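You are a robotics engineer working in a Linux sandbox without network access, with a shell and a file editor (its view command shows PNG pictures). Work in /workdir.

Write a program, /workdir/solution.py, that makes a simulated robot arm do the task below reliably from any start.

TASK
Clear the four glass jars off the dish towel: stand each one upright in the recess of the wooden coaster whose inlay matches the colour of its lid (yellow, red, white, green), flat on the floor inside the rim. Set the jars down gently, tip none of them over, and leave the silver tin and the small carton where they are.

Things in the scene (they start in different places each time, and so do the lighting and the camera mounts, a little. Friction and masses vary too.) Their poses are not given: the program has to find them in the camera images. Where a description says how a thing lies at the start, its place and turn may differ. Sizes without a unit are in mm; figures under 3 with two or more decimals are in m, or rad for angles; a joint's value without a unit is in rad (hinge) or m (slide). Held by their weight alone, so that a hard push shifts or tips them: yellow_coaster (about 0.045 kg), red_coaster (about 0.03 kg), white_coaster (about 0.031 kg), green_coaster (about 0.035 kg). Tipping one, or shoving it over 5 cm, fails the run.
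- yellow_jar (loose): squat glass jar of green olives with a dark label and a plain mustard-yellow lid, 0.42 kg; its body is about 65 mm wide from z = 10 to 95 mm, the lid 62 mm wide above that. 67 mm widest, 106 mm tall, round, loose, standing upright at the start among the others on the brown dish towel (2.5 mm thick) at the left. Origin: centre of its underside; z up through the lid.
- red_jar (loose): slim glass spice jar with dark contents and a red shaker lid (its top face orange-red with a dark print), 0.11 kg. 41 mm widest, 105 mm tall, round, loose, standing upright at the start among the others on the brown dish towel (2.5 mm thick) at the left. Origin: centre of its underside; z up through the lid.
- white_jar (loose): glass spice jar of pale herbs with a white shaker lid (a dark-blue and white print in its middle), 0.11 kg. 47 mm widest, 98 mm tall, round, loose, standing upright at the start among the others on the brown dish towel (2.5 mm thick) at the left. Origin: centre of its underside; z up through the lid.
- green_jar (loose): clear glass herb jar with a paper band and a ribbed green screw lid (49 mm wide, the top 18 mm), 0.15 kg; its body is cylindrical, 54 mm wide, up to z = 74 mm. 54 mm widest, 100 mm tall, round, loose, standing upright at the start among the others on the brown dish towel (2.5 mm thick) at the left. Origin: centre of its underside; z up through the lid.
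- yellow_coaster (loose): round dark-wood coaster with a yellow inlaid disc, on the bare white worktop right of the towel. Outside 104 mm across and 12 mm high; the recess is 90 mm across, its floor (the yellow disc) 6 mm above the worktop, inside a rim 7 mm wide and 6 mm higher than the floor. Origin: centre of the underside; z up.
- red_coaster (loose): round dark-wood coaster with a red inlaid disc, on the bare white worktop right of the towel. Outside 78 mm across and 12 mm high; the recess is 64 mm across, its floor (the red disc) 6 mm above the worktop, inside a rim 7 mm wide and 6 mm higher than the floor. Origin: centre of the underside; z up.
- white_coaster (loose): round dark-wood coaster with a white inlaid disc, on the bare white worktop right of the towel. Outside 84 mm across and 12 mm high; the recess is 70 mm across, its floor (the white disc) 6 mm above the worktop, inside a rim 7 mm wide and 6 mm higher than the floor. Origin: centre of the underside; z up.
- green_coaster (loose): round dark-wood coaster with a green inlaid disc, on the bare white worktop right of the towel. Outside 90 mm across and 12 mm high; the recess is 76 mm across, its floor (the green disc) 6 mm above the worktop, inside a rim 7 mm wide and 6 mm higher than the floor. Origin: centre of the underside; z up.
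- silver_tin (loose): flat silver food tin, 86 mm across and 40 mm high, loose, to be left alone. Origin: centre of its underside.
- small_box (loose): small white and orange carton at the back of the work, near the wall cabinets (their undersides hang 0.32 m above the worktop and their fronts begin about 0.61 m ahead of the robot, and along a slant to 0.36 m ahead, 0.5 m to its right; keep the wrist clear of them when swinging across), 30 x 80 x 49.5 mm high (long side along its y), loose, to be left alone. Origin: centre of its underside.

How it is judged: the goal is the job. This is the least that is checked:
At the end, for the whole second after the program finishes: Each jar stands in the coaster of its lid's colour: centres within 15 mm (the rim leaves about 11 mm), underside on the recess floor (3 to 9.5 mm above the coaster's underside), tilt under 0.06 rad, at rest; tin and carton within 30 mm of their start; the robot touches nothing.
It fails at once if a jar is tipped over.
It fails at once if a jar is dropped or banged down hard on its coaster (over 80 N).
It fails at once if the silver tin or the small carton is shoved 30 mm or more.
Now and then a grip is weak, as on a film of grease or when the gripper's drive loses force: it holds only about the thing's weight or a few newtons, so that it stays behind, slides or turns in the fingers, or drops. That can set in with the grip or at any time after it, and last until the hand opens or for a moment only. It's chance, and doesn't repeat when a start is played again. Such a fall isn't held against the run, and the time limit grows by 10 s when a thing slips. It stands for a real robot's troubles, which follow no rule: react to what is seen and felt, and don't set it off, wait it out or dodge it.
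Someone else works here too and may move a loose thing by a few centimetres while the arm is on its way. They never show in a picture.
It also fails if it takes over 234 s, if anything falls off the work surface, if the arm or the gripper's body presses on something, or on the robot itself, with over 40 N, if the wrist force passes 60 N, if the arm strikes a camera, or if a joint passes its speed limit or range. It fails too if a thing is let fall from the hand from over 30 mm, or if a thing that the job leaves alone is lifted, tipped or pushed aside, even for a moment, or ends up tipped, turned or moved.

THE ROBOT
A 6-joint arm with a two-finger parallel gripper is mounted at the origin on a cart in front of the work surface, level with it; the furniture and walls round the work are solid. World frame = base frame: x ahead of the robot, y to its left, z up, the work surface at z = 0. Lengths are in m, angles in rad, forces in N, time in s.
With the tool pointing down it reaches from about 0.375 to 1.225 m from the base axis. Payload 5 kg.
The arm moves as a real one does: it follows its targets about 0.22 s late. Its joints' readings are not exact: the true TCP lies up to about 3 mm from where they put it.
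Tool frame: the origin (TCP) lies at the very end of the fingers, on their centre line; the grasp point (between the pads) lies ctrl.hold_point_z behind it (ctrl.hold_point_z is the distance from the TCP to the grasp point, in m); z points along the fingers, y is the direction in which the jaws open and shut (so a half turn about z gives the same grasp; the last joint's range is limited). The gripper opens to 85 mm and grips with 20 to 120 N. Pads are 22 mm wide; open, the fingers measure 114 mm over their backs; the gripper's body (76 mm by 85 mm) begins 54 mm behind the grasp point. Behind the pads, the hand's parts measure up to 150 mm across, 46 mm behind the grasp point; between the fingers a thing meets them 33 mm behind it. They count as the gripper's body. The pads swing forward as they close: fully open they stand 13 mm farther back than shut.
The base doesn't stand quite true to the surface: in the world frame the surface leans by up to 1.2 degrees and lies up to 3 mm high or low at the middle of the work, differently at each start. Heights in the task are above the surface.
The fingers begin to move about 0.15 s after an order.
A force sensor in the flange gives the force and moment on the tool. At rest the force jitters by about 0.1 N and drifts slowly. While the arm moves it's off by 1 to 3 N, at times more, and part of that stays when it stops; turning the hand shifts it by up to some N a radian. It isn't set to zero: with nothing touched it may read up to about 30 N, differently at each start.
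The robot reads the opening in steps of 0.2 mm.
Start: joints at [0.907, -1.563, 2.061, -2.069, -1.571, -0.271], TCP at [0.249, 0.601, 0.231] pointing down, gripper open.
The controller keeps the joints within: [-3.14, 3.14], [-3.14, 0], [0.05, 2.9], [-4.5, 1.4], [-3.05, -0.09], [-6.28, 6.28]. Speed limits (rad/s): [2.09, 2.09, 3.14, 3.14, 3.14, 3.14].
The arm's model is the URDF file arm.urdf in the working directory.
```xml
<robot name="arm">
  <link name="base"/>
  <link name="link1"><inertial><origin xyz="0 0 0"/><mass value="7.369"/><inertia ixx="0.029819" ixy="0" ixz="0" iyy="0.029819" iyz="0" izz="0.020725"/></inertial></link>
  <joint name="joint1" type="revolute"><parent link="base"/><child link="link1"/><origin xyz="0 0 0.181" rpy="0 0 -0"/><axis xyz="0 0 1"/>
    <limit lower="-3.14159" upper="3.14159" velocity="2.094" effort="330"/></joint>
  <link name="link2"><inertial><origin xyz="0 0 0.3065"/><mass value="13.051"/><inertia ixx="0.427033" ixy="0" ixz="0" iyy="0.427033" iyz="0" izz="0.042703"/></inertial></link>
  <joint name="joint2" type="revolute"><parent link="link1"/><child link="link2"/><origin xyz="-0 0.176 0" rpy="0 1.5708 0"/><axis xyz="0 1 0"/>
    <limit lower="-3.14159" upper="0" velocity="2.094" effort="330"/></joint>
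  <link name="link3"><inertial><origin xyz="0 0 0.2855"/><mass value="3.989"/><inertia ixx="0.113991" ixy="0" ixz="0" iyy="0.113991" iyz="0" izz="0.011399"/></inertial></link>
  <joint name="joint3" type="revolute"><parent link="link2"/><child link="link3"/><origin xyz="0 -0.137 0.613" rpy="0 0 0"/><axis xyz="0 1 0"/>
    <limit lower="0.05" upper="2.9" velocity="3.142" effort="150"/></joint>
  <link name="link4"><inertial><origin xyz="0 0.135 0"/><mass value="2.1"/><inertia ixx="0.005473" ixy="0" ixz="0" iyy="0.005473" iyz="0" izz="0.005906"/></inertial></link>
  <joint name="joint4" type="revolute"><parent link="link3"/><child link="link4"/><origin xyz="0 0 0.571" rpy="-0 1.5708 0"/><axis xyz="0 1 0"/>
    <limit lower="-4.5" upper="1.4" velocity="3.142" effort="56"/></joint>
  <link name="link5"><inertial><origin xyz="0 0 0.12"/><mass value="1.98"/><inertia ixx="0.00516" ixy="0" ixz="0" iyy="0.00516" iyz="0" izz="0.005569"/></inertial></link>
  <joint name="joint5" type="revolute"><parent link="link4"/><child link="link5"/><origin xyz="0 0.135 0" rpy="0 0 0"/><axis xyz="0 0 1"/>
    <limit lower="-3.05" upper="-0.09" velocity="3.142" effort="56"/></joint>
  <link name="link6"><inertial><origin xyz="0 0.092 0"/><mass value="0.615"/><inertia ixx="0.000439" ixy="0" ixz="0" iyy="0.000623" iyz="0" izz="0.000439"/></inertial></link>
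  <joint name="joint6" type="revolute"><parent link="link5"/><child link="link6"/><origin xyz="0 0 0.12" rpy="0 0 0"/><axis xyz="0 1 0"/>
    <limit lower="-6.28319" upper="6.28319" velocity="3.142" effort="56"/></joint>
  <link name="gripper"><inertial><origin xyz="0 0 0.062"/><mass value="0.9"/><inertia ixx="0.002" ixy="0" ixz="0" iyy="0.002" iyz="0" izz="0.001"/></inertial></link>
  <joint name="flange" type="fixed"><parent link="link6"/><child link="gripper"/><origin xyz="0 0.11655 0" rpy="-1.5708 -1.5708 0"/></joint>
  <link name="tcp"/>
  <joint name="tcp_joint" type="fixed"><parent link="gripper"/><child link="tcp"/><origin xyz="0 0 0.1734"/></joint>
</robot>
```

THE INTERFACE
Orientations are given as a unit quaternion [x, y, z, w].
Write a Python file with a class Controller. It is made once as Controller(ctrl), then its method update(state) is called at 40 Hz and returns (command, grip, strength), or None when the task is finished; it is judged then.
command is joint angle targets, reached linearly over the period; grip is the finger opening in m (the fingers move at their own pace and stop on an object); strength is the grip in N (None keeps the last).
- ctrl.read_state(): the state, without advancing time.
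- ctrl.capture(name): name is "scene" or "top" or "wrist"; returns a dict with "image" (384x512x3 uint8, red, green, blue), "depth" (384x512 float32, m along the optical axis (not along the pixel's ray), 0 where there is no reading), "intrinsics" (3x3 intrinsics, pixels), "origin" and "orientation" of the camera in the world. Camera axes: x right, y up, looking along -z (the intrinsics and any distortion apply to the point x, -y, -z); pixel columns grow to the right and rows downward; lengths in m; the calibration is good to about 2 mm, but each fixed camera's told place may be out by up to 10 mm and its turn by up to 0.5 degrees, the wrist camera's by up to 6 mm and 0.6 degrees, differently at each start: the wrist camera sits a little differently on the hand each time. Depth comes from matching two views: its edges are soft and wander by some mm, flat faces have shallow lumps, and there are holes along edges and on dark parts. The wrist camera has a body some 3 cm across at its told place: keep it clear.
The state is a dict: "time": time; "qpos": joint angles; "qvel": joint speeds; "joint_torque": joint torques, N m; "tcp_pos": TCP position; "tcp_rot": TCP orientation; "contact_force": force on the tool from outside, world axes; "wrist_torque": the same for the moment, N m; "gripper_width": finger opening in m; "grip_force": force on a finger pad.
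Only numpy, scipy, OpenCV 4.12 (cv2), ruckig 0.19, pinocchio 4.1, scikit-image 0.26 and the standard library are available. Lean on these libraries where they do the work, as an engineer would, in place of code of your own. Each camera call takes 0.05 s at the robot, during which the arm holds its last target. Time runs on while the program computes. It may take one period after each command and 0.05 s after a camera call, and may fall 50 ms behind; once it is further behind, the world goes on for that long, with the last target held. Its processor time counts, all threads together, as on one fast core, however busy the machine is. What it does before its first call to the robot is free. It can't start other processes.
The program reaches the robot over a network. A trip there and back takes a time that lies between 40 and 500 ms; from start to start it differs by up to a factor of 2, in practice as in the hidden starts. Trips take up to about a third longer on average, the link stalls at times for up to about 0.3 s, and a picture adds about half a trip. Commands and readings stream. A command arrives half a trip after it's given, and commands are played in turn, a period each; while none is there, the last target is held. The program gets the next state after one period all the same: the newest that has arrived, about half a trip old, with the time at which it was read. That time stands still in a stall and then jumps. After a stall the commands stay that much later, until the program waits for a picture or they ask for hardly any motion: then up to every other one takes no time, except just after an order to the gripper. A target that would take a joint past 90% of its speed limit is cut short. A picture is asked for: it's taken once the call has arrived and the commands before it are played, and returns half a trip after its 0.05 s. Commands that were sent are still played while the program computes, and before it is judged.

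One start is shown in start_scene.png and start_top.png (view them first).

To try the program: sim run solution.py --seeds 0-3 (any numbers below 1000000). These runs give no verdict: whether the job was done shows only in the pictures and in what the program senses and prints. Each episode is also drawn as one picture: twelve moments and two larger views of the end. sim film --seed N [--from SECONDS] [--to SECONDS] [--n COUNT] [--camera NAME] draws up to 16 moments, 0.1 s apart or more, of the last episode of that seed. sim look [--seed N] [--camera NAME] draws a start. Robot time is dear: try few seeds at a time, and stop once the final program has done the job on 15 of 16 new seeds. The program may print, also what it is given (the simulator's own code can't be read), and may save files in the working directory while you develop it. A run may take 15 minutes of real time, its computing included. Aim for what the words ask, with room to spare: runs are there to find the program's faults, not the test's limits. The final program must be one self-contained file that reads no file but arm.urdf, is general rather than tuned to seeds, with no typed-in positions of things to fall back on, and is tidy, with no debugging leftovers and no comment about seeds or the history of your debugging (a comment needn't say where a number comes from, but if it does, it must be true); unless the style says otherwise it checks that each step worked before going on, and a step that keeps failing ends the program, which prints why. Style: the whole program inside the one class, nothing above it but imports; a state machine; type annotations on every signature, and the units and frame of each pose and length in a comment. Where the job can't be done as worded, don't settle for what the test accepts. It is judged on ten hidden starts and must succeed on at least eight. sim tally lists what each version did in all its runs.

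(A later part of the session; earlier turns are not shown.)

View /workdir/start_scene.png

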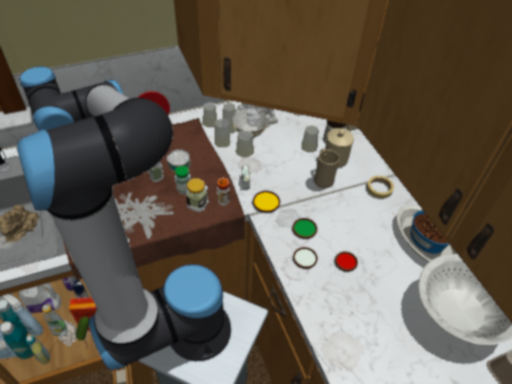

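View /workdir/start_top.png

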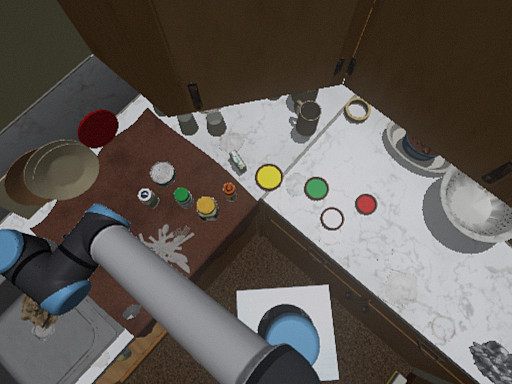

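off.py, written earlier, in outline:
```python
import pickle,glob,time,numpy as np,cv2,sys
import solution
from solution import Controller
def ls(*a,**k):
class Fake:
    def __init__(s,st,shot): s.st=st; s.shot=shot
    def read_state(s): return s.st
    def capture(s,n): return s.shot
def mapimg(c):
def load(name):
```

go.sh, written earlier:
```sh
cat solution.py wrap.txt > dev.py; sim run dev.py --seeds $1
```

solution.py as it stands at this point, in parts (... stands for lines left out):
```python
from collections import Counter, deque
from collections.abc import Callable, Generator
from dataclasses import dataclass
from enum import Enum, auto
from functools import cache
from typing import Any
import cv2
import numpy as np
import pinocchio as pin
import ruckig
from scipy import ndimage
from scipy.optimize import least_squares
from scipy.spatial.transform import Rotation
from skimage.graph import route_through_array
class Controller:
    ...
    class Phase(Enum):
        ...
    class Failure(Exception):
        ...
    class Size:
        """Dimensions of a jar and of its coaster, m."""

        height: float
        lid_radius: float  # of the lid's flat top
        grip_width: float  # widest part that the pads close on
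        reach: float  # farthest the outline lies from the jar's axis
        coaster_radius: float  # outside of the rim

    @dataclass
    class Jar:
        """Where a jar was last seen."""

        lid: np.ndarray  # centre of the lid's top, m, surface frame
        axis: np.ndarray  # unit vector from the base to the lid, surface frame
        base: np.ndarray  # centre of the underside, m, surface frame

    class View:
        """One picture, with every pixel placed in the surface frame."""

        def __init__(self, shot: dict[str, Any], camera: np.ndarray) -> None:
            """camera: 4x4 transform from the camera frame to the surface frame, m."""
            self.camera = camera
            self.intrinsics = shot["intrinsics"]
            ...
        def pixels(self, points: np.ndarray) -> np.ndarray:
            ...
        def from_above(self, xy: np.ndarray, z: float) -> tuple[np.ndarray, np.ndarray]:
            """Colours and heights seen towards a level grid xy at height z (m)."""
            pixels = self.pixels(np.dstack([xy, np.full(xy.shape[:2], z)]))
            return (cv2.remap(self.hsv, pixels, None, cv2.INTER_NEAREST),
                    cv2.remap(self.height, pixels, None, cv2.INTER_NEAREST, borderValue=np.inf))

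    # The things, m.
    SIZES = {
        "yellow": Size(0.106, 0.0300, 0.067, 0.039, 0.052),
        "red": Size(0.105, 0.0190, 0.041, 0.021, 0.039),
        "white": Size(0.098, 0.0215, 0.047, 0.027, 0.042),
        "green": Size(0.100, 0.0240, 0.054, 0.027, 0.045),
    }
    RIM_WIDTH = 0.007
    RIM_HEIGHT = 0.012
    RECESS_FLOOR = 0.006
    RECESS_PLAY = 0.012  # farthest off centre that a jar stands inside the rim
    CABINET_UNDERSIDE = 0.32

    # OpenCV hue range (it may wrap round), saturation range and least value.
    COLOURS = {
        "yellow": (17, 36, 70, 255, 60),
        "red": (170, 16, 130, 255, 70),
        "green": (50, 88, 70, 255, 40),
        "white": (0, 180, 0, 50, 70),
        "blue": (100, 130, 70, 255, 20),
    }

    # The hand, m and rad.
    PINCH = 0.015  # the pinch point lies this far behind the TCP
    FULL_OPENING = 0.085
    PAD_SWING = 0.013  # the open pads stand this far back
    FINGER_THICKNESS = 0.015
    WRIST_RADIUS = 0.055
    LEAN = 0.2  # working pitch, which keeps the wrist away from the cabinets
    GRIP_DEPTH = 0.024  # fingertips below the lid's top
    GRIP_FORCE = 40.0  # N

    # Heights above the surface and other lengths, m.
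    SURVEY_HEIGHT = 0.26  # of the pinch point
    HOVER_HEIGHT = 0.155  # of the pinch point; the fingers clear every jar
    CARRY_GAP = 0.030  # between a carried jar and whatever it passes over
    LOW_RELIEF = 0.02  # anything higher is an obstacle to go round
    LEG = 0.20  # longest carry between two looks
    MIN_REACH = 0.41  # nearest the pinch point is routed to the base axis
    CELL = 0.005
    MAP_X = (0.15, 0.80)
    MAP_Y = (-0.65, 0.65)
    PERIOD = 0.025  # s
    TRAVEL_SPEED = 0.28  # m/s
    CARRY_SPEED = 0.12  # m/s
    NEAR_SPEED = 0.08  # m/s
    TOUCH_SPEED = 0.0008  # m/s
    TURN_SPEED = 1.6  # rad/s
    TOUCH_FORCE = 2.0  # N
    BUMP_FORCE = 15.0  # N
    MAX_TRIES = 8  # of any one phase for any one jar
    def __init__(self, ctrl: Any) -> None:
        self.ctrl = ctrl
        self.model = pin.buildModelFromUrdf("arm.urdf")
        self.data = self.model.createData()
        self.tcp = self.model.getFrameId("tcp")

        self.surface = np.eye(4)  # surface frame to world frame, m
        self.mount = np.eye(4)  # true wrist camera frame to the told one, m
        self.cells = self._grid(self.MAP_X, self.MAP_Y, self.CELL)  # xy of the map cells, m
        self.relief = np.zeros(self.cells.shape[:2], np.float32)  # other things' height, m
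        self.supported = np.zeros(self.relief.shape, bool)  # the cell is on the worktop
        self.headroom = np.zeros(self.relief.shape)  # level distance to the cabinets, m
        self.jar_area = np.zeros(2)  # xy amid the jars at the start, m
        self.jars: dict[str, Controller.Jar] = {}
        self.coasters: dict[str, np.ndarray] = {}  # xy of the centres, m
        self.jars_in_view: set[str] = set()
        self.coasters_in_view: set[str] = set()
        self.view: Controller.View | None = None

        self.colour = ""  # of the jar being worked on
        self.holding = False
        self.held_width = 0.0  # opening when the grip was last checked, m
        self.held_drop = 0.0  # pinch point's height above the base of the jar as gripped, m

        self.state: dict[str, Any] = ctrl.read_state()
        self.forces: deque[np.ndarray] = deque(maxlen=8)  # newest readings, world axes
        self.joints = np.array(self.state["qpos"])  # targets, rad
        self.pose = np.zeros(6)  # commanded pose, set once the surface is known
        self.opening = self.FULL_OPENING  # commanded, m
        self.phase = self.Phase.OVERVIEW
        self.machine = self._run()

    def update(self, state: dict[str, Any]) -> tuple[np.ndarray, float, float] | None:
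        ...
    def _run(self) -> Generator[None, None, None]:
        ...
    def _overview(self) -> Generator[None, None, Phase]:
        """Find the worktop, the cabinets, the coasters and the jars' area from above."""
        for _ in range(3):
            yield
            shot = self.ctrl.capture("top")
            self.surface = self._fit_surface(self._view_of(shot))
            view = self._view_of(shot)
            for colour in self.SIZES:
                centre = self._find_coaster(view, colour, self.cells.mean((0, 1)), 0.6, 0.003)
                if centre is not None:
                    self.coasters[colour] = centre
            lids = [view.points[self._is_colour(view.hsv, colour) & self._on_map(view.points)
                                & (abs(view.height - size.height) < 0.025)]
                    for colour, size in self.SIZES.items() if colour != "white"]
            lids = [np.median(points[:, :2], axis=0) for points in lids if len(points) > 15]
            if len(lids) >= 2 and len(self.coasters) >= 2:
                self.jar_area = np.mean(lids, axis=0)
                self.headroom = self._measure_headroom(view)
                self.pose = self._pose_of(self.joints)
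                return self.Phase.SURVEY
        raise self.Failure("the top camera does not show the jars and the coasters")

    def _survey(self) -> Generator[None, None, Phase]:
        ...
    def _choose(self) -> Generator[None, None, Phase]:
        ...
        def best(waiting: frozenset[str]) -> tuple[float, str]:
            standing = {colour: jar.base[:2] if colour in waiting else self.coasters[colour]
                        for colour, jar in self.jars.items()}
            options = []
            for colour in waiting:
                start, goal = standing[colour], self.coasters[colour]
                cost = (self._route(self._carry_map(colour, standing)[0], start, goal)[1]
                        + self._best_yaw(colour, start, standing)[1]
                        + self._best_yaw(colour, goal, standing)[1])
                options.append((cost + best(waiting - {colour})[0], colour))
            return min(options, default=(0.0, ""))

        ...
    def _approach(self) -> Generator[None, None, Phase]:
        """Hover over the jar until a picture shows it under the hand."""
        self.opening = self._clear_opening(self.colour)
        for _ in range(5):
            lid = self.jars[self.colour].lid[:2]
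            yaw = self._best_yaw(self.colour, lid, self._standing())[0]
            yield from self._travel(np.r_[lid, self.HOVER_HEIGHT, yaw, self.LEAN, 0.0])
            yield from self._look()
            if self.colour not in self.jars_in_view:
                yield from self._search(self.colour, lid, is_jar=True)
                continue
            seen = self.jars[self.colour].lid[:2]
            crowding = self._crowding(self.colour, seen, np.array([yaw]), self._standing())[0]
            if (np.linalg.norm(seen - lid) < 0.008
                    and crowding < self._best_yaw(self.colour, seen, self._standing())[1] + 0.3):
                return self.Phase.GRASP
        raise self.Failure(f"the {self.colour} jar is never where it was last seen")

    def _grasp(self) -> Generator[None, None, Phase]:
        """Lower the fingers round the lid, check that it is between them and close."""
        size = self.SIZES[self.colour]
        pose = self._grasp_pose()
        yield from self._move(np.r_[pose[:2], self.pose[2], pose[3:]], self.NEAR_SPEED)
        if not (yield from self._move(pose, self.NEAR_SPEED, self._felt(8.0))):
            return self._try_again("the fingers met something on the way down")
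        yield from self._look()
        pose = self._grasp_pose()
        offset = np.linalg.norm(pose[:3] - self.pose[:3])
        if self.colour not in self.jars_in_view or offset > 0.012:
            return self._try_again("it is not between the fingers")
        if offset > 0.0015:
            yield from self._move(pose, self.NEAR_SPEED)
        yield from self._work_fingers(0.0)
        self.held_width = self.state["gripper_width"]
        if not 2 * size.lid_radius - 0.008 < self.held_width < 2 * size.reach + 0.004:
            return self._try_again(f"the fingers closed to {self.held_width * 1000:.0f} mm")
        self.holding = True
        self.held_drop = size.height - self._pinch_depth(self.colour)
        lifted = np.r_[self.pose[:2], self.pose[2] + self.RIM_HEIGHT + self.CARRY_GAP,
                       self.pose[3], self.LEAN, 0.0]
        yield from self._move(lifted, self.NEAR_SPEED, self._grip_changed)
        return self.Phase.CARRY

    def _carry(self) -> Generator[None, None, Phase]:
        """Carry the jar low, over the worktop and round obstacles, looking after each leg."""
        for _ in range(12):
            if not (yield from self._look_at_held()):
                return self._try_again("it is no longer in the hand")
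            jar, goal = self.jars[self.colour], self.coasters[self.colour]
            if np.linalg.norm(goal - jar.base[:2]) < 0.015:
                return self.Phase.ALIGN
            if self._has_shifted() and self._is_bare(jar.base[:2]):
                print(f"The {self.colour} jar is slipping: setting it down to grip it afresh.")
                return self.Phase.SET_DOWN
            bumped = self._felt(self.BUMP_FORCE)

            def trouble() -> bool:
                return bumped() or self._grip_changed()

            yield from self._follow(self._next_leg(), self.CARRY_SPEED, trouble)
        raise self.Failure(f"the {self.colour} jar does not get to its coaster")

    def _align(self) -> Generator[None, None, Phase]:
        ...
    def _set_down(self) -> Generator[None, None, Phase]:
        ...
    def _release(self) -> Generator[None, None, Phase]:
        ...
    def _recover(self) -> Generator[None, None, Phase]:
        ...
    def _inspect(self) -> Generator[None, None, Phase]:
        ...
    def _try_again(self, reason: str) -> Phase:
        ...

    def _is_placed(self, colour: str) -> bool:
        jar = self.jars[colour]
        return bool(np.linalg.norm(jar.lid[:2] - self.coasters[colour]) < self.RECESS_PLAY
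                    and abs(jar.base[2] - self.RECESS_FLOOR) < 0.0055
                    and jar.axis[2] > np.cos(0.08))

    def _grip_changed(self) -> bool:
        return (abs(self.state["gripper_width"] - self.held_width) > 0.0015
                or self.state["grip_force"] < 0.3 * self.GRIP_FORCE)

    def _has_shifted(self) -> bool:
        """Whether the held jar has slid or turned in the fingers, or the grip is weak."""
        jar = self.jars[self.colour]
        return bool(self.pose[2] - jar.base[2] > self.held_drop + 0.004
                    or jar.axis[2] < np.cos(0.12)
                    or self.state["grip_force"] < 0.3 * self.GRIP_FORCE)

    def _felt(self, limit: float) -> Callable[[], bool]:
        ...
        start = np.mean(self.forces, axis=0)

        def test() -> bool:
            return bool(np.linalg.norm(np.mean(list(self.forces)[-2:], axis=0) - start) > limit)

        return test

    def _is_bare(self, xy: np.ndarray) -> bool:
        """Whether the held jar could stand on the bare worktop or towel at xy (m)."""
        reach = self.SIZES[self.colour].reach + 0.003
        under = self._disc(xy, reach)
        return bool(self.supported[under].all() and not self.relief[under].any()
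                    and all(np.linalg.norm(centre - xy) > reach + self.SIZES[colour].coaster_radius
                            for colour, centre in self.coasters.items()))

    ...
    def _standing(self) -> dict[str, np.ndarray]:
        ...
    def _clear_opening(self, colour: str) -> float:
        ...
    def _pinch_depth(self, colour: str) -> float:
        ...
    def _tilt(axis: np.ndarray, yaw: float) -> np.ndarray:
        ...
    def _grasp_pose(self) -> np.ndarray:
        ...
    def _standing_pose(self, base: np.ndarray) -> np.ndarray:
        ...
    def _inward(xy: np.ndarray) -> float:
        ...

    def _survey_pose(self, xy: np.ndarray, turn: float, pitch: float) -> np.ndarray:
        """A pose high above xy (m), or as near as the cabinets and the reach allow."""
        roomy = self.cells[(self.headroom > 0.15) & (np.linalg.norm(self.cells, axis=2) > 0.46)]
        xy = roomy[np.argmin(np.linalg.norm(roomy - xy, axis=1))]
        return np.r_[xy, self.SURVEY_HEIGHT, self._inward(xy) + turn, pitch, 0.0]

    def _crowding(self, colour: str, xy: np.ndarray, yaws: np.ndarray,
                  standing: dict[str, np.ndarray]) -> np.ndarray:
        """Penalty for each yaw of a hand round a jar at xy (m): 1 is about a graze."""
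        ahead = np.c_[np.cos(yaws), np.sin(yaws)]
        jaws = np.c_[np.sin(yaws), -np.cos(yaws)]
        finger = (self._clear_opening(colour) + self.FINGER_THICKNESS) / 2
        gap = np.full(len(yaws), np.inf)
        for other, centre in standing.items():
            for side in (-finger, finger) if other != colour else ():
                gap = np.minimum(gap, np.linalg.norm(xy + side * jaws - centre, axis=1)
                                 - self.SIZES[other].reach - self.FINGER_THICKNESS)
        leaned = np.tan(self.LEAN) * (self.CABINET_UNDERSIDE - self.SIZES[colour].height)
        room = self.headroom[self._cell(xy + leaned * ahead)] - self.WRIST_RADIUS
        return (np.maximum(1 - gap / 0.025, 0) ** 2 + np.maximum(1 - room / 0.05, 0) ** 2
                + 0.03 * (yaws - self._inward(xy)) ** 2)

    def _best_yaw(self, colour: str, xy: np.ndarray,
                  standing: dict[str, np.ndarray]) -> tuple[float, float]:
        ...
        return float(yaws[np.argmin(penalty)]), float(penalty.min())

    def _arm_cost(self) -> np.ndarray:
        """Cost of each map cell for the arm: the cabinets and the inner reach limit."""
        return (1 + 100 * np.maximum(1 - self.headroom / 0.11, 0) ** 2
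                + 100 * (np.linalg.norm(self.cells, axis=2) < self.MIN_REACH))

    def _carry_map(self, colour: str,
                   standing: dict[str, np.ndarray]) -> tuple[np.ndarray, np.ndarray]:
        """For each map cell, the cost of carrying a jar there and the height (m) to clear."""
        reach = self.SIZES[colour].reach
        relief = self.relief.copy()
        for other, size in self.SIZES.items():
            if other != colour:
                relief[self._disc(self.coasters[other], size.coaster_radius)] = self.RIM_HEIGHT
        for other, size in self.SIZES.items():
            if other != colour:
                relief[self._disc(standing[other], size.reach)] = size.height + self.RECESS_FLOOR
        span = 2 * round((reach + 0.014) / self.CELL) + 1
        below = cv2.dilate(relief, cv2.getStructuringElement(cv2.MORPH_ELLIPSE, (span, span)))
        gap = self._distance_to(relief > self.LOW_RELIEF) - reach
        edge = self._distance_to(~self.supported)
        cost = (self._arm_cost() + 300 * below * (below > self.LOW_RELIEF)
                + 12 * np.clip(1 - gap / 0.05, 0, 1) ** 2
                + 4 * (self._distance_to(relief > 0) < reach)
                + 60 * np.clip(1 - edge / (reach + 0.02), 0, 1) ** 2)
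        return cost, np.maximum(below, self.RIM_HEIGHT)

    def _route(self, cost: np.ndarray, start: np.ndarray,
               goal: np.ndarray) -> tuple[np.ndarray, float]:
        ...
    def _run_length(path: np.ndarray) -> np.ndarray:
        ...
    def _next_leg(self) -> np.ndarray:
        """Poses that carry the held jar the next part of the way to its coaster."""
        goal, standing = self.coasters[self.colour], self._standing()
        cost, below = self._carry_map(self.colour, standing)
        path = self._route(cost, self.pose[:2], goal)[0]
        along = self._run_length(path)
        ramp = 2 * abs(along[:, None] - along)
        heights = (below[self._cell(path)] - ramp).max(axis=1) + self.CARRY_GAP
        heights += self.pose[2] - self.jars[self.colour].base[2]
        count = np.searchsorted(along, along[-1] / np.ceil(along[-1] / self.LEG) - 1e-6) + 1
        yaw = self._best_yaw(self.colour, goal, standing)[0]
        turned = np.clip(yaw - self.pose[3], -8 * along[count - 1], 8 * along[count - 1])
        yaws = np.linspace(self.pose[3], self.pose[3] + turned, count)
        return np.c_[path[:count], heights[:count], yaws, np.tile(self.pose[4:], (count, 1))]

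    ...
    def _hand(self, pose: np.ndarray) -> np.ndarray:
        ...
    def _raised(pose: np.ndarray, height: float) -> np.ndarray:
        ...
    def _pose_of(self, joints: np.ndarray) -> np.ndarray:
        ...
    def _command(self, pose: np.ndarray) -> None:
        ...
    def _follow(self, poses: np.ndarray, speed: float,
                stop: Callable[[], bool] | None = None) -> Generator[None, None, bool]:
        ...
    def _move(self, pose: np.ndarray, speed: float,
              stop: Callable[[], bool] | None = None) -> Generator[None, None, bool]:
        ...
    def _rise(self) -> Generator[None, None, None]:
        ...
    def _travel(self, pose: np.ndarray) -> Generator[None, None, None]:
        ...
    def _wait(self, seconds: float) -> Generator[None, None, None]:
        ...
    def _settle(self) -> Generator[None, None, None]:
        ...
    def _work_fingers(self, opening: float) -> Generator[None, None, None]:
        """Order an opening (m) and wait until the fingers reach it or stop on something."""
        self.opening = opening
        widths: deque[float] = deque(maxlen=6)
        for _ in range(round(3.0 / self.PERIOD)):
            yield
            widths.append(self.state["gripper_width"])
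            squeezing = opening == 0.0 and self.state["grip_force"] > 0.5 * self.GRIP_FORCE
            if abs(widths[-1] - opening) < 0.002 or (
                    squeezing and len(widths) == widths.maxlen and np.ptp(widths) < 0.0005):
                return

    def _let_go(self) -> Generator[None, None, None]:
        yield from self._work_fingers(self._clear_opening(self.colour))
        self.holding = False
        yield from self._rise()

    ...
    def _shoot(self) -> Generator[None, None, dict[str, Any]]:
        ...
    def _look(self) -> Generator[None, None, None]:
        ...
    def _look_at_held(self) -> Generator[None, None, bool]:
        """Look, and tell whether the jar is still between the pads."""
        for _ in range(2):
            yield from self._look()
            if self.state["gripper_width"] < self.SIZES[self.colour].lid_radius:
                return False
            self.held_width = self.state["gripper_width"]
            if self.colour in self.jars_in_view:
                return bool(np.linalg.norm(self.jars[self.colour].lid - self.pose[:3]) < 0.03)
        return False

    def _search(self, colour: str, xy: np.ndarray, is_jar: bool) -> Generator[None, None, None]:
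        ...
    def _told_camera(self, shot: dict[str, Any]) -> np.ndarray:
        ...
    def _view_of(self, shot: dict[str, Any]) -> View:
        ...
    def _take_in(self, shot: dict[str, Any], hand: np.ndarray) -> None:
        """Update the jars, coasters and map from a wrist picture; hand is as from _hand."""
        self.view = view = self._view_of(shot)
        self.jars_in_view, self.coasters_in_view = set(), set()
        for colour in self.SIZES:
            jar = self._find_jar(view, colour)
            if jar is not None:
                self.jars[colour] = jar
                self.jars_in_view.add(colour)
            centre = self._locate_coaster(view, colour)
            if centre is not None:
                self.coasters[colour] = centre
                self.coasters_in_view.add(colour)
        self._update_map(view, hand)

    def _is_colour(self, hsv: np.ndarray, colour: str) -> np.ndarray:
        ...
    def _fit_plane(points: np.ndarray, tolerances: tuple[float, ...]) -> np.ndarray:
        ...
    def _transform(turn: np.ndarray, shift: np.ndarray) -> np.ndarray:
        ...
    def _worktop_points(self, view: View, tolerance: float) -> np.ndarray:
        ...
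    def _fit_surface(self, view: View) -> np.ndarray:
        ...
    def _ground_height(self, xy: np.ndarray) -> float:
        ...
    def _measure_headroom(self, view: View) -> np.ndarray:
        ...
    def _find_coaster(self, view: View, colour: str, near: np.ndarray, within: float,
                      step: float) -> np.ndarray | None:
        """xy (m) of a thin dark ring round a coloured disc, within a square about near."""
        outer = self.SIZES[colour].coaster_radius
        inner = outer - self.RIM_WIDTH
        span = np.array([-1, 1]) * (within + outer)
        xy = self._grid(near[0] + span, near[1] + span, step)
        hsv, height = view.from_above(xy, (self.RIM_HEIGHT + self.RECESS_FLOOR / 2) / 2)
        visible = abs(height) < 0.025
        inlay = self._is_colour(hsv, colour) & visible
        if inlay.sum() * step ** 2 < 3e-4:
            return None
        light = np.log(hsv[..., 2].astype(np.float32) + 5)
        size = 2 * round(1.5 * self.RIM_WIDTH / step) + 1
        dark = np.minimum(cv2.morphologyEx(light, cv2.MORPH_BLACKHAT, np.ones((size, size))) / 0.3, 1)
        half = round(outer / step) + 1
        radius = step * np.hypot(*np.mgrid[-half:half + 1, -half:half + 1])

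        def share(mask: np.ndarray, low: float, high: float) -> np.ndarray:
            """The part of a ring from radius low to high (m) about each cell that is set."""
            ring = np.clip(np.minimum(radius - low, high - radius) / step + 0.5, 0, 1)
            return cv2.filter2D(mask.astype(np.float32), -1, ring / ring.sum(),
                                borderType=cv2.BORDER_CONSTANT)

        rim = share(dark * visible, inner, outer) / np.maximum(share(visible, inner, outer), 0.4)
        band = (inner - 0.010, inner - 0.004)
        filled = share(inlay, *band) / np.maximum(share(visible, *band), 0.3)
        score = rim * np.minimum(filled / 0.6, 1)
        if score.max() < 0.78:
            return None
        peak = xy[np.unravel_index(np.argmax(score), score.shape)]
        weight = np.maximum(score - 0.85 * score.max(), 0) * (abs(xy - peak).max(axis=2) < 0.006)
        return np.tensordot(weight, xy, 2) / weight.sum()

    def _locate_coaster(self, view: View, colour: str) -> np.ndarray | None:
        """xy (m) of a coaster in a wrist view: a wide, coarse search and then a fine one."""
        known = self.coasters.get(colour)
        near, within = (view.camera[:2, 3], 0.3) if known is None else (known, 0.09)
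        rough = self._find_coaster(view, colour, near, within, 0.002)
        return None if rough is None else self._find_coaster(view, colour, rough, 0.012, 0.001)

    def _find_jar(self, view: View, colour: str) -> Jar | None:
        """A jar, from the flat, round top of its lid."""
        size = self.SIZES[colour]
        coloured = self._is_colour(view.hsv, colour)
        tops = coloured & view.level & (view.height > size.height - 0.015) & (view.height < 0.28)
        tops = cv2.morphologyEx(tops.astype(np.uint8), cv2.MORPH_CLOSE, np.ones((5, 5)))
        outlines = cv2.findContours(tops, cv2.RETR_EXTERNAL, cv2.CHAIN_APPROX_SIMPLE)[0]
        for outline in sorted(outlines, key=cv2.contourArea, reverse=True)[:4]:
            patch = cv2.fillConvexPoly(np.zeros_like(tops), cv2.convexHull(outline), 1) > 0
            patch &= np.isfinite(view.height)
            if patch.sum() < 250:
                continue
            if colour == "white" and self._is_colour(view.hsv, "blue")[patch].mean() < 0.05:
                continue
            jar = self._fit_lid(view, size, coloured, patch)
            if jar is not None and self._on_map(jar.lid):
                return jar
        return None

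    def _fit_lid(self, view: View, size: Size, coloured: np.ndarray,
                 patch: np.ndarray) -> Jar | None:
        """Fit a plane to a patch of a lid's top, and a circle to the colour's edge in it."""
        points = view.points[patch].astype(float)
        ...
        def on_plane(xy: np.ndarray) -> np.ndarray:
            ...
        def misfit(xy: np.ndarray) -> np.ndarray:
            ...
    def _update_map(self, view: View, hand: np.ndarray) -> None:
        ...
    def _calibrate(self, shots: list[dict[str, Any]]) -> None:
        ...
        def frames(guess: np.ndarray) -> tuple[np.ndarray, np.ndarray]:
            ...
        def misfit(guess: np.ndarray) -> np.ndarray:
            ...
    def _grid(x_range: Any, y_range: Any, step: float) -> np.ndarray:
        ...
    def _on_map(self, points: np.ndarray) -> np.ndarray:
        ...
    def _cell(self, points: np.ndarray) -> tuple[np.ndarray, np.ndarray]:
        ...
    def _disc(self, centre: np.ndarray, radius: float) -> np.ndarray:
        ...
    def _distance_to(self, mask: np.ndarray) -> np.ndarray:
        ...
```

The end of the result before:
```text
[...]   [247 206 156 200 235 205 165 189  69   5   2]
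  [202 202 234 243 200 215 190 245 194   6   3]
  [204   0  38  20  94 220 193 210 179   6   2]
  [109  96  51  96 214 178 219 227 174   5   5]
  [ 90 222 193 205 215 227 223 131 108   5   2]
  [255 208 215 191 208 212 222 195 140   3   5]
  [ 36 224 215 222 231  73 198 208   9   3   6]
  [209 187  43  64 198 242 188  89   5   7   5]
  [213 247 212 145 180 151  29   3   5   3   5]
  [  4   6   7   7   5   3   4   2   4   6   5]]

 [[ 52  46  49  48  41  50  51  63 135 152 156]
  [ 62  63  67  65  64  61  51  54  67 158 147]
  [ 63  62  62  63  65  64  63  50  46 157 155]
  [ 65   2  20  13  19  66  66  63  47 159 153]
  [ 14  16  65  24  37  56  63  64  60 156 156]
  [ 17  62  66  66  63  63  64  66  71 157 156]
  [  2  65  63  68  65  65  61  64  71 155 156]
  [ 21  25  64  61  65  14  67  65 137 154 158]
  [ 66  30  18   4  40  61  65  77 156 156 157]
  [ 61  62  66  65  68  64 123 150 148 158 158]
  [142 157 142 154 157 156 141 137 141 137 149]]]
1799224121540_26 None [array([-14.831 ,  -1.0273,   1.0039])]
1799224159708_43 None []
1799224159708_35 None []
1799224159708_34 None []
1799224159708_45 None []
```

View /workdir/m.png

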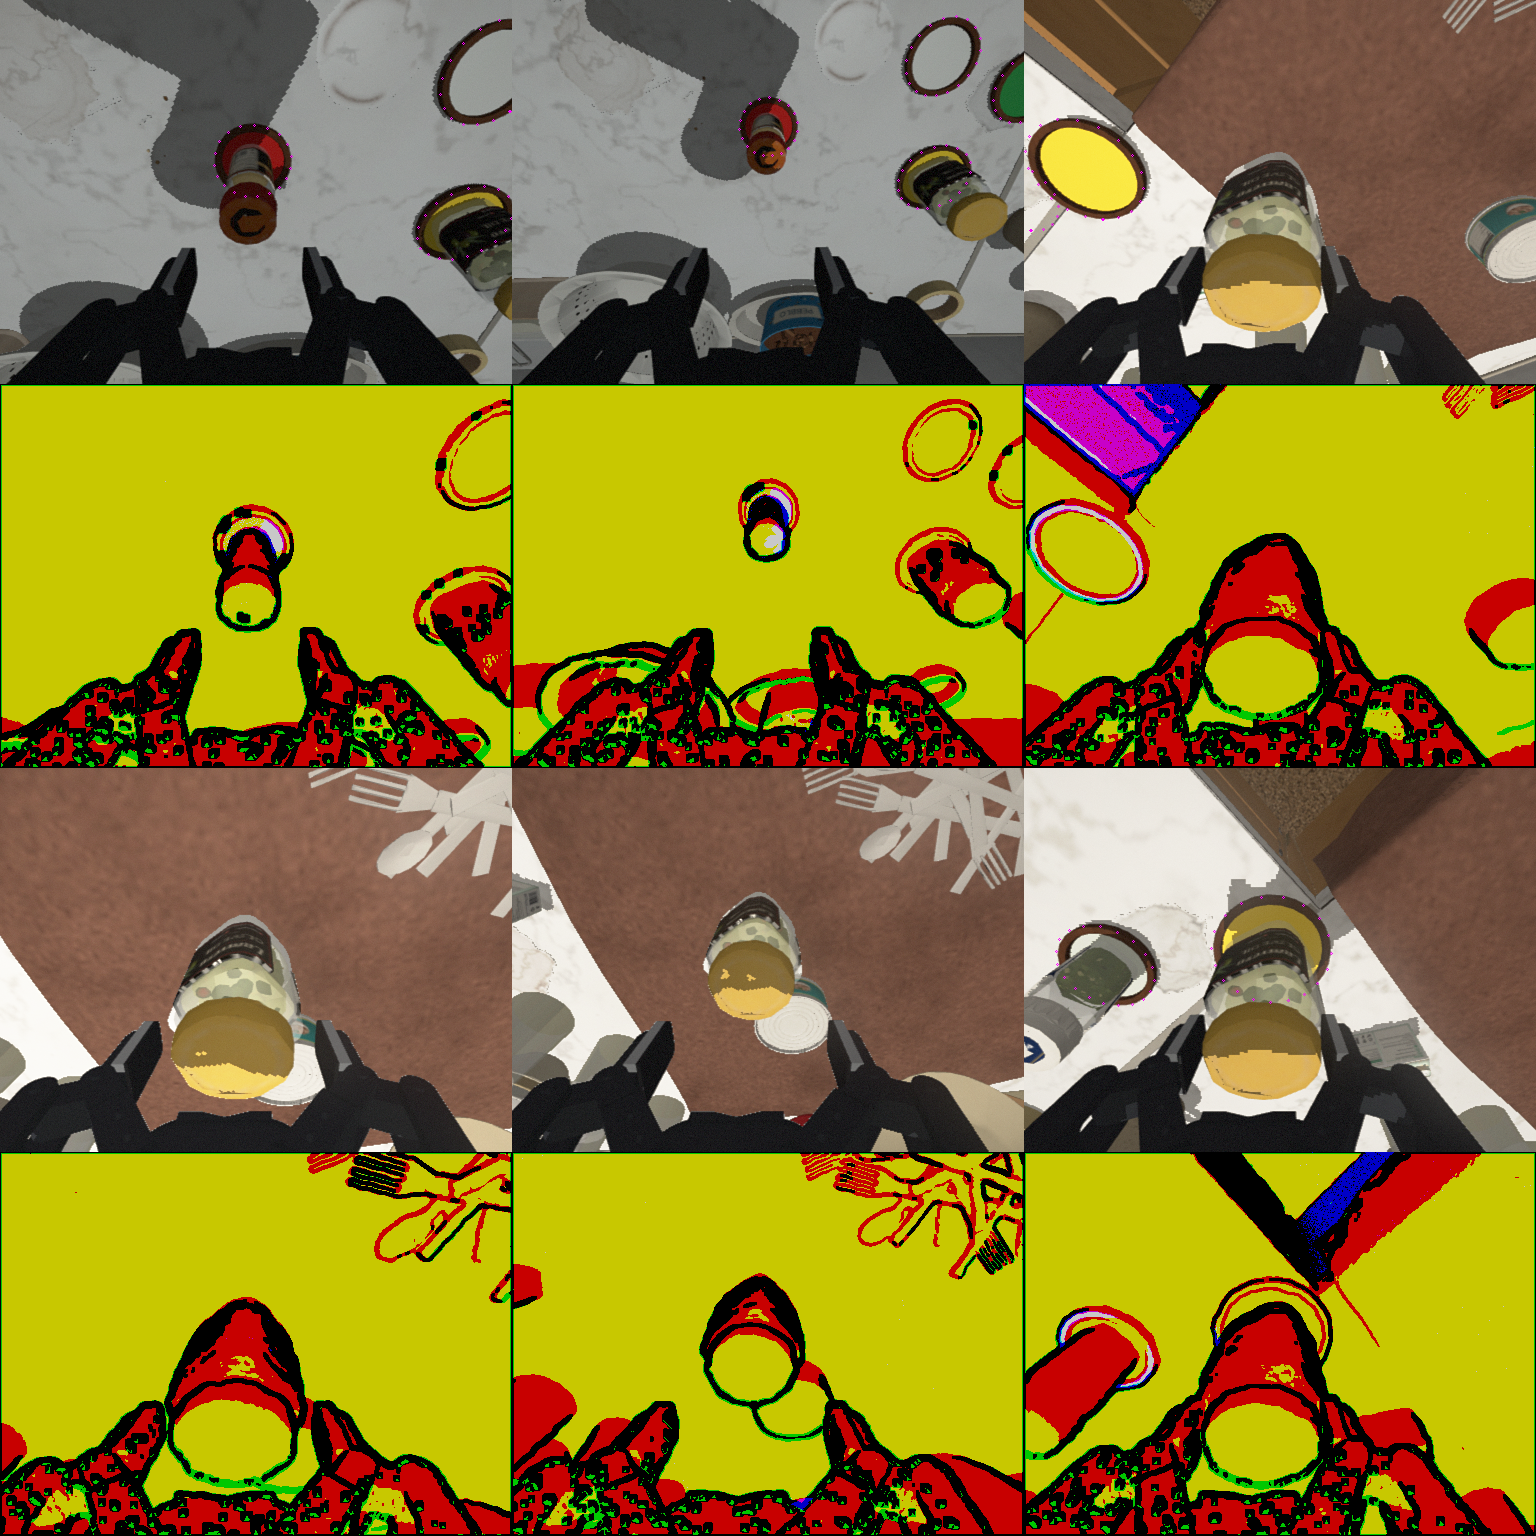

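```bash
cd /workdir; python - <<'E'
s=open('solution.py').read()
def rep(a,b,n=1):
    global s
    assert s.count(a)>=1,a
    s=s.replace(a,b)
rep('''        "yellow": (17, 36, 70, 255, 60),
        "red": (170, 16, 130, 255, 70),
        "green": (50, 88, 70, 255, 40),
        "white": (0, 180, 0, 50, 70),
        "blue": (100, 130, 70, 255, 20),''','''        "yellow": (16, 38, 70, 255, 30),
        "red": (168, 18, 135, 255, 30),
        "green": (48, 90, 70, 255, 20),
        "white": (0, 180, 0, 55, 45),
        "blue": (98, 132, 70, 255, 10),''')
rep('''        coaster_radius: float  # outside of the rim
''','''        coaster_radius: float  # outside of the rim
        square: bool = False  # the pads close on a body with four flat sides
''')
rep("0.067, 0.039, 0.052)","0.067, 0.039, 0.052, square=True)")
rep('''        base: np.ndarray  # centre of the underside, m, surface frame
''','''        base: np.ndarray  # centre of the underside, m, surface frame
        flats: float | None = None  # heading of a flat side's normal, rad, surface frame
''')
# crowding / yaw
a=s.index("    def _crowding("); b=s.index("    def _carry_map(")
s=s[:a]+'''    def _awkwardness(self, colour: str, xy: np.ndarray, yaws: np.ndarray,
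                     standing: dict[str, np.ndarray], flats: float | None) -> np.ndarray:
        """Penalty for each yaw (rad) of a hand round a jar at xy (m); a graze scores 1."""
        ahead = np.c_[np.cos(yaws), np.sin(yaws)]
        jaws = np.c_[np.sin(yaws), -np.cos(yaws)]
        finger = (self._clear_opening(colour) + self.FINGER_THICKNESS) / 2
        gap = np.full(len(yaws), np.inf)
        for other in standing.keys() - {colour}:
            for side in (-finger, finger):
                gap = np.minimum(gap, np.linalg.norm(xy + side * jaws - standing[other], axis=1)
                                 - self.SIZES[other].reach - self.FINGER_THICKNESS)
        leaned = np.tan(self.LEAN) * (self.CABINET_UNDERSIDE - self.HOVER_HEIGHT)
        room = self.headroom[self._cell(xy + leaned * ahead)] - self.WRIST_RADIUS
        on_corner = 0.0 if flats is None else np.sin(2 * (yaws - flats)) ** 2
        return (np.maximum(1 - gap / 0.025, 0) ** 2 + np.maximum(1 - room / 0.05, 0) ** 2
                + 0.6 * on_corner + 0.03 * (yaws - self._inward(xy)) ** 2)

    def _best_yaw(self, colour: str, xy: np.ndarray, standing: dict[str, np.ndarray],
                  flats: float | None = None) -> tuple[float, float]:
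        """The least awkward yaw (rad) that keeps the camera off the cabinets, and its penalty."""
        yaws = np.linspace(np.pi / 2, min(np.pi, self._inward(xy)) + np.pi / 2, 60)
        penalty = self._awkwardness(colour, xy, yaws, standing, flats)
        return float(yaws[np.argmin(penalty)]), float(penalty.min())

    def _arm_cost(self) -> np.ndarray:
        """Cost of each map cell for the arm: the cabinets and the inner reach limit."""
        room = self.headroom - self.WRIST_RADIUS
        return (1 + 20 * np.maximum(1 - room / 0.055, 0) ** 2 + 2e4 * np.maximum(0.02 - room, 0)
                + 100 * (np.linalg.norm(self.cells, axis=2) < self.MIN_REACH))

'''+s[b:]
rep("+ self._best_yaw(colour, start, standing)[1]","+ self._best_yaw(colour, start, standing, self.jars[colour].flats)[1]")
a=s.index("        for _ in range(5):\n            lid = "); b=s.index("    def _grasp(self)")
s=s[:a]+'''        for _ in range(5):
            jar = self.jars[self.colour]
            yaw = self._best_yaw(self.colour, jar.lid[:2], self._standing(), jar.flats)[0]
            yield from self._travel(np.r_[jar.lid[:2], self.HOVER_HEIGHT, yaw, self.LEAN, 0.0])
            yield from self._look()
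            if self.colour not in self.jars_in_view:
                yield from self._search(self.colour, jar.lid[:2], is_jar=True)
                continue
            jar, standing = self.jars[self.colour], self._standing()
            xy = jar.lid[:2]
            penalty = self._awkwardness(self.colour, xy, self.pose[3:4], standing, jar.flats)[0]
            least = self._best_yaw(self.colour, xy, standing, jar.flats)[1]
            if np.linalg.norm(xy - self.pose[:2]) < 0.008 and penalty < least + 0.15:
                return self.Phase.GRASP
        raise self.Failure(f"the {self.colour} jar is never where it was last seen")

'''+s[b:]
rep('''        self.held_width = self.state["gripper_width"]
        if not 2 * size.lid_radius - 0.008 < self.held_width < 2 * size.reach + 0.004:
            return self._try_again(f"the fingers closed to {self.held_width * 1000:.0f} mm")
        self.holding = True
''','''        self._note_grip()
        if not 2 * size.lid_radius - 0.008 < self.held_width < 2 * size.reach + 0.004:
            return self._try_again(f"the fingers closed to {self.held_width * 1000:.0f} mm")
        if self.held_force < self.WEAK_GRIP:
            return self._try_again("the grip is weak")
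''')
rep("        self.holding = False\n        self.held_width = 0.0  # opening when the grip was last checked, m\n","        self.held_width = 0.0  # opening when the grip was last checked, m\n        self.held_force = 0.0  # pad force then, N\n")
rep("        self.holding = False\n","")
rep('''            self.held_width = self.state["gripper_width"]
            if self.colour in''','''            self._note_grip()
            if self.colour in''')
rep('''    def _grip_changed(self) -> bool:
        return (abs(self.state["gripper_width"] - self.held_width) > 0.0015
                or self.state["grip_force"] < 0.3 * self.GRIP_FORCE)''','''    def _note_grip(self) -> None:
        self.held_width, self.held_force = self.state["gripper_width"], self.state["grip_force"]

    def _grip_changed(self) -> bool:
        """Whether the opening has changed or the grip has weakened since _note_grip."""
        return (abs(self.state["gripper_width"] - self.held_width) > 0.0015
                or self.state["grip_force"] < self.WEAK_GRIP <= self.held_force)''')
rep('''or self.state["grip_force"] < 0.3 * self.GRIP_FORCE)''','''or self.held_force < self.WEAK_GRIP)''')
rep("    GRIP_FORCE = 40.0  # N\n","    GRIP_FORCE = 40.0  # N\n    WEAK_GRIP = 25.0  # N\n")
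rep('''self.state["grip_force"] > 0.5 * self.GRIP_FORCE''','''self.state["grip_force"] > 1.0''')
rep('''        yaw = self._best_yaw(self.colour, goal, standing)[0]
        turned''','''        if self._has_shifted():  # No farther than the first place to set it down.
            count = next((n + 1 for n in range(4, count) if self._is_bare(path[n], 0.008)), count)
        yaw = self._best_yaw(self.colour, goal, standing)[0]
        turned''')
rep("self._is_bare(jar.base[:2])","self._is_bare(jar.base[:2], 0.0)")
rep('''    def _is_bare(self, xy: np.ndarray) -> bool:
        """Whether the held jar could stand on the bare worktop or towel at xy (m)."""
        reach = self.SIZES[self.colour].reach + 0.003''','''    def _is_bare(self, xy: np.ndarray, margin: float) -> bool:
        """Whether the held jar could stand on worktop or towel at xy, with a margin (m)."""
        reach = self.SIZES[self.colour].reach + margin''')
# coaster search
rep('''                      step: float) -> np.ndarray | None:
        """xy (m) of a thin dark ring round a coloured disc, within a square about near."""''','''                      step: float, least_seen: float) -> np.ndarray | None:
        """xy (m) of a thin dark ring round a coloured disc.

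        The search covers a square of half side within (m) about near (xy, m) in steps
        of step (m). A ring of which less than the part least_seen shows is marked down.
        """''')
rep("np.maximum(share(visible, inner, outer), 0.4)","np.maximum(share(visible, inner, outer), least_seen)")
rep("self.cells.mean((0, 1)), 0.6, 0.003)","self.cells.mean((0, 1)), 0.6, 0.003, 0.8)")
a=s.index("    def _locate_coaster("); b=s.index("    def _find_jar(")
s=s[:a]+'''    def _locate_coaster(self, view: View, colour: str) -> np.ndarray | None:
        """xy (m) of a coaster in a wrist view. A new place takes more evidence than the old."""
        known = self.coasters.get(colour)
        if known is not None:
            centre = self._find_coaster(view, colour, known, 0.012, 0.001, 0.4)
            if centre is not None and np.linalg.norm(centre - known) < 0.012:
                return centre
        near, within = (view.camera[:2, 3], 0.3) if known is None else (known, 0.09)
        rough = self._find_coaster(view, colour, near, within, 0.002, 0.7)
        return None if rough is None else self._find_coaster(view, colour, rough, 0.012, 0.001, 0.4)

    def _find_flats(self, view: View, jar: Jar) -> float | None:
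        """Heading (rad) of a flat side of a square jar, if enough of its wall shows."""
        wall = view.points[view.solid & ~view.level & (view.height < jar.lid[2] - 0.02)
                           & (view.height > jar.base[2] + 0.015)][:, :2] - jar.lid[:2]
        wall = wall[abs(np.linalg.norm(wall, axis=1) - 0.035) < 0.008]
        heading = np.arctan2(wall[:, 1], wall[:, 0])
        counts = np.histogram(heading, 36, (-np.pi, np.pi))[0]
        if (counts > 15).sum() < 7:
            return None
        basis = np.c_[np.cos(4 * heading), np.sin(4 * heading), np.ones(len(wall))]
        cos, sin, _ = np.linalg.lstsq(basis, np.linalg.norm(wall, axis=1), rcond=None)[0]
        return float(np.arctan2(-sin, -cos) / 4)

'''+s[b:]
rep('''            if jar is not None:
                self.jars[colour] = jar
''','''            if jar is not None:
                if self.SIZES[colour].square:
                    jar.flats = self._find_flats(view, jar)
                    if jar.flats is None and colour in self.jars:
                        jar.flats = self.jars[colour].flats
                self.jars[colour] = jar
''')
open('solution.py','w').write(s)
w=open('wrap.txt').read().replace("not(k==c and s.holding)","not(k==c and s.phase.name in('CARRY','ALIGN','SET_DOWN'))").replace('basez {j.base[2]*1e3:.1f}"','basez {j.base[2]*1e3:.1f} gf {s.state[\'grip_force\']:.0f}"+(f" flats {np.degrees((j.flats-s.pose[3]+np.pi/4)%(np.pi/2)-np.pi/4):.0f}" if j.flats is not None else "")')
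open('wrap.txt','w').write(w)
E
cat > replay.py <<'E'
from off import *
from multiprocessing import Pool
def one(r):
    out=[r]; fl=[]; hs={}
    n=len(glob.glob(r+'_*.shot'))
    for i in range(n):
        x=load(f'{r}_{i}.shot')
        if i==0: c=ctl(x)
        old=dict(c.coasters); oj={k:v.lid for k,v in c.jars.items()}
        c._take_in(x['shot'],x['hand']); k=x['colour']; v=c.view
        if k and x['phase']!='INSPECT' and k not in c.jars_in_view: out.append(f'  miss jar {i} {k} {x["phase"]}')
        if k and np.linalg.norm(x['pose'][:2]-c.coasters[k])<.02 and k not in c.coasters_in_view and x['phase']!='INSPECT': out.append(f'  miss coaster {i} {k} {x["phase"]}')
        for q in old:
            if np.linalg.norm(old[q]-c.coasters[q])>.004: out.append(f'  jump coaster {i} {q} {c.coasters[q]-old[q]}')
        for q in oj:
            if q!=k and np.linalg.norm(oj[q]-c.jars[q].lid)>.004: out.append(f'  jump jar {i} {q} {c.jars[q].lid-oj[q]}')
        for q in c.jars_in_view:
            j=c.jars[q]; d=np.linalg.norm(v.points-j.lid,axis=2); m=(d<c.SIZES[q].lid_radius-.002)&(d>c.SIZES[q].lid_radius-.004)&v.level
            if m.any(): hs.setdefault(q,[]).append(np.median(v.hsv[m],0))
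        if 'yellow' in c.jars_in_view and c.jars['yellow'].base[2]<.003:
            f=c._find_flats(v,c.jars['yellow']); fl.append(f"{i}:{None if f is None else round(np.degrees(f))}")
    out.append('  flats '+' '.join(fl)); out.append('  hsv '+' '.join(f'{q}{np.min(h,0)}{np.max(h,0)}' for q,h in sorted(hs.items())))
    return '\n'.join(out)
R=[f[:-4] for f in sorted(glob.glob('data/r_*.txt'))][-int(sys.argv[1]):]
with Pool(4) as p: print('\n'.join(p.map(one,R)))
E
OMP_NUM_THREADS=1 python replay.py 4
```

```text
data/r_1799224121540
  flats 0:28 1:31 5:None 6:36 7:36
  hsv green[ 67. 167.  58.][ 68. 177. 165.] red[ 12. 191.  63.][ 12. 205. 217.] white[30.  5. 87.][ 36.  11. 237.] yellow[ 21. 148.  71.][ 22. 159. 196.]
data/r_1799224127577
  jump coaster 1 white [-0.002   0.0128]
  jump coaster 2 yellow [0.0006 0.0123]
  jump coaster 14 white [ 0.0031 -0.0033]
  jump coaster 15 yellow [ 0.0002 -0.0042]
  jump coaster 22 white [-0.0038  0.0045]
  jump coaster 24 white [ 0.0031 -0.0048]
  jump coaster 32 white [-0.0022  0.0036]
  jump coaster 34 white [ 0.002  -0.0041]
  jump coaster 41 white [-0.0024  0.0035]
  jump coaster 42 red [-0.0025  0.0043]
  jump coaster 43 red [ 0.0024 -0.0033]
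  flats 0:None 5:-37 6:-34 8:-34 9:-33 10:-35 12:-34 19:-28 20:-31
  hsv green[ 67. 163.  60.][ 67. 177. 186.] red[ 12. 193.  72.][ 13.  201.5 237. ] white[26.  6. 85.][ 30.  18. 246.] yellow[ 21. 147.  75.][ 24. 159. 239.]
data/r_1799224142641
  jump coaster 2 red [-0.0061  0.0019]
  jump coaster 2 white [-0.0057  0.0028]
  flats 0:12 1:21 5:None 6:13 7:15 8:18
  hsv green[ 67. 148.  76.][ 67. 173. 172.] red[ 12. 196.  82.][ 12. 206. 240.] white[25.  3. 87.][ 27.  17. 253.] yellow[ 21. 148.  79.][ 25. 169. 242.]
data/r_1799224159708
  jump coaster 1 red [ 0.0083 -0.009 ]
  jump coaster 2 green [ 0.0097 -0.0097]
  flats 0:-21 1:-14 5:-11 24:-12 34:-13 35:-14 37:-16 38:-14 39:-15 40:-17 41:-23 42:-23
  hsv green[ 62. 133.  70.][ 66. 176. 171.] red[ 11.  177.5 122. ][ 12. 202. 219.] white[ 20.  15. 105.][ 21.  28. 242.] yellow[ 20. 151. 121.][ 22. 159. 239.]
```

```bash
cd /workdir; sh go.sh 10-17 | grep -v drawn
```

```text
seed 10: ran (166.38 s, 1.23 s of it while the program computed)
  peaks (forces smoothed over 0.04 s; joint_speed as a share of its limit): {'wrist_N': 19.73, 'joint_speed': 0.52}
  printed:
    The green jar is slipping: setting it down to grip it afresh.
    The red jar is slipping: setting it down to grip it afresh.
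    All four jars stand in their coasters.
    data/r_1799224527128 end {'yellow': ([0.1, -0.3], 6.2), 'red': ([-0.2, -0.9], 6.5), 'white': ([1.8, 0.2], 6.0), 'green': ([0.0, 0.4], 6.0)}
seed 11: ran (131.12 s, 1.32 s of it while the program computed)
  peaks (forces smoothed over 0.04 s; joint_speed as a share of its limit): {'wrist_N': 12.78, 'joint_speed': 0.53}
  printed:
    t=80.4 moved coaster green [0.0148 0.0037] CARRY green
    All four jars stand in their coasters.
    data/r_1799224470394 end {'yellow': ([2.4, 2.4], 6.2), 'red': ([-0.9, 0.5], 5.8), 'white': ([0.6, 1.7], 6.4), 'green': ([2.5, 1.5], 6.1)}
seed 12: ran (142.89 s, 1.38 s of it while the program computed)
  peaks (forces smoothed over 0.04 s; joint_speed as a share of its limit): {'wrist_N': 13.4, 'joint_speed': 0.52}
  printed:
    All four jars stand in their coasters.
    data/r_1799224478833 end {'yellow': ([0.1, -0.2], 6.7), 'red': ([-0.1, 0.9], 6.0), 'green': ([0.2, 0.1], 6.4), 'white': ([-1.8, -0.2], 6.7)}
seed 13: ran (157.85 s, 1.26 s of it while the program computed)
  peaks (forces smoothed over 0.04 s; joint_speed as a share of its limit): {'wrist_N': 13.69, 'joint_speed': 0.51}; upsets: ['yellow_jar was moved 32 mm at 5.6 s']
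  printed:
    The red jar is slipping: setting it down to grip it afresh.
    All four jars stand in their coasters.
    data/r_1799224517421 end {'yellow': ([-0.0, 0.5], 7.3), 'white': ([-1.0, 0.4], 6.2), 'green': ([-0.1, -1.2], 5.8), 'red': ([0.1, -0.3], 7.0)}
seed 14: ran (45.86 s, 0.88 s of it while the program computed)
  peaks (forces smoothed over 0.04 s; joint_speed as a share of its limit): {'wrist_N': 1.1, 'joint_speed': 0.51}
  printed:
    Stopped in APPROACH: the white jar is never where it was last seen.
    data/r_1799224524491 end {'yellow': ([-31.1, 441.7], 1.8), 'red': ([-109.5, 484.4], 1.4), 'white': ([142.4, 494.6], 1.5), 'green': ([70.7, 485.0], 1.0)}
seed 15: ran (149.36 s, 1.33 s of it while the program computed)
  peaks (forces smoothed over 0.04 s; joint_speed as a share of its limit): {'wrist_N': 12.71, 'joint_speed': 0.52}
  printed:
    t=120.8 moved coaster red [-0.0038  0.0063] APPROACH red
    All four jars stand in their coasters.
    data/r_1799224676763 end {'yellow': ([0.5, 0.2], 6.2), 'red': ([0.5, -1.3], 5.6), 'white': ([0.9, 1.4], 5.2), 'green': ([1.1, 0.3], 5.3)}
seed 16: ran (152.82 s, 1.02 s of it while the program computed)
  peaks (forces smoothed over 0.04 s; joint_speed as a share of its limit): {'wrist_N': 13.62, 'joint_speed': 0.53}; upsets: ['yellow_jar was moved 20 mm at 3.3 s']
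  printed:
    t=108.5 GRASP Trying the white jar again: it is not between the fingers.
    t=114.2 GRASP Trying the white jar again: it is not between the fingers.
    t=120.0 GRASP Trying the white jar again: it is not between the fingers.
    t=125.8 GRASP Trying the white jar again: it is not between the fingers.
    t=131.6 GRASP Trying the white jar again: it is not between the fingers.
    t=137.4 GRASP Trying the white jar again: it is not between the fingers.
    t=143.2 GRASP Trying the white jar again: it is not between the fingers.
    t=149.0 GRASP Trying the white jar again: it is not between the fingers.
    Stopped in APPROACH: this step keeps failing for the white jar.
    data/r_1799224727968 end {'yellow': ([0.0, -2.3], 6.2), 'red': ([-1.0, 0.0], 5.3), 'white': ([-71.2, 654.2], -0.5), 'green': ([1.3, -0.3], 4.9)}
seed 17: ran (136.01 s, 1.09 s of it while the program computed)
  peaks (forces smoothed over 0.04 s; joint_speed as a share of its limit): {'wrist_N': 16.38, 'joint_speed': 0.53}
  printed:
    All four jars stand in their coasters.
    data/r_1799224708004 end {'yellow': ([0.3, 0.4], 6.3), 'red': ([0.9, -2.1], 7.3), 'white': ([2.5, 0.1], 5.9), 'green': ([-0.1, 0.0], 7.1)}
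8 run
```

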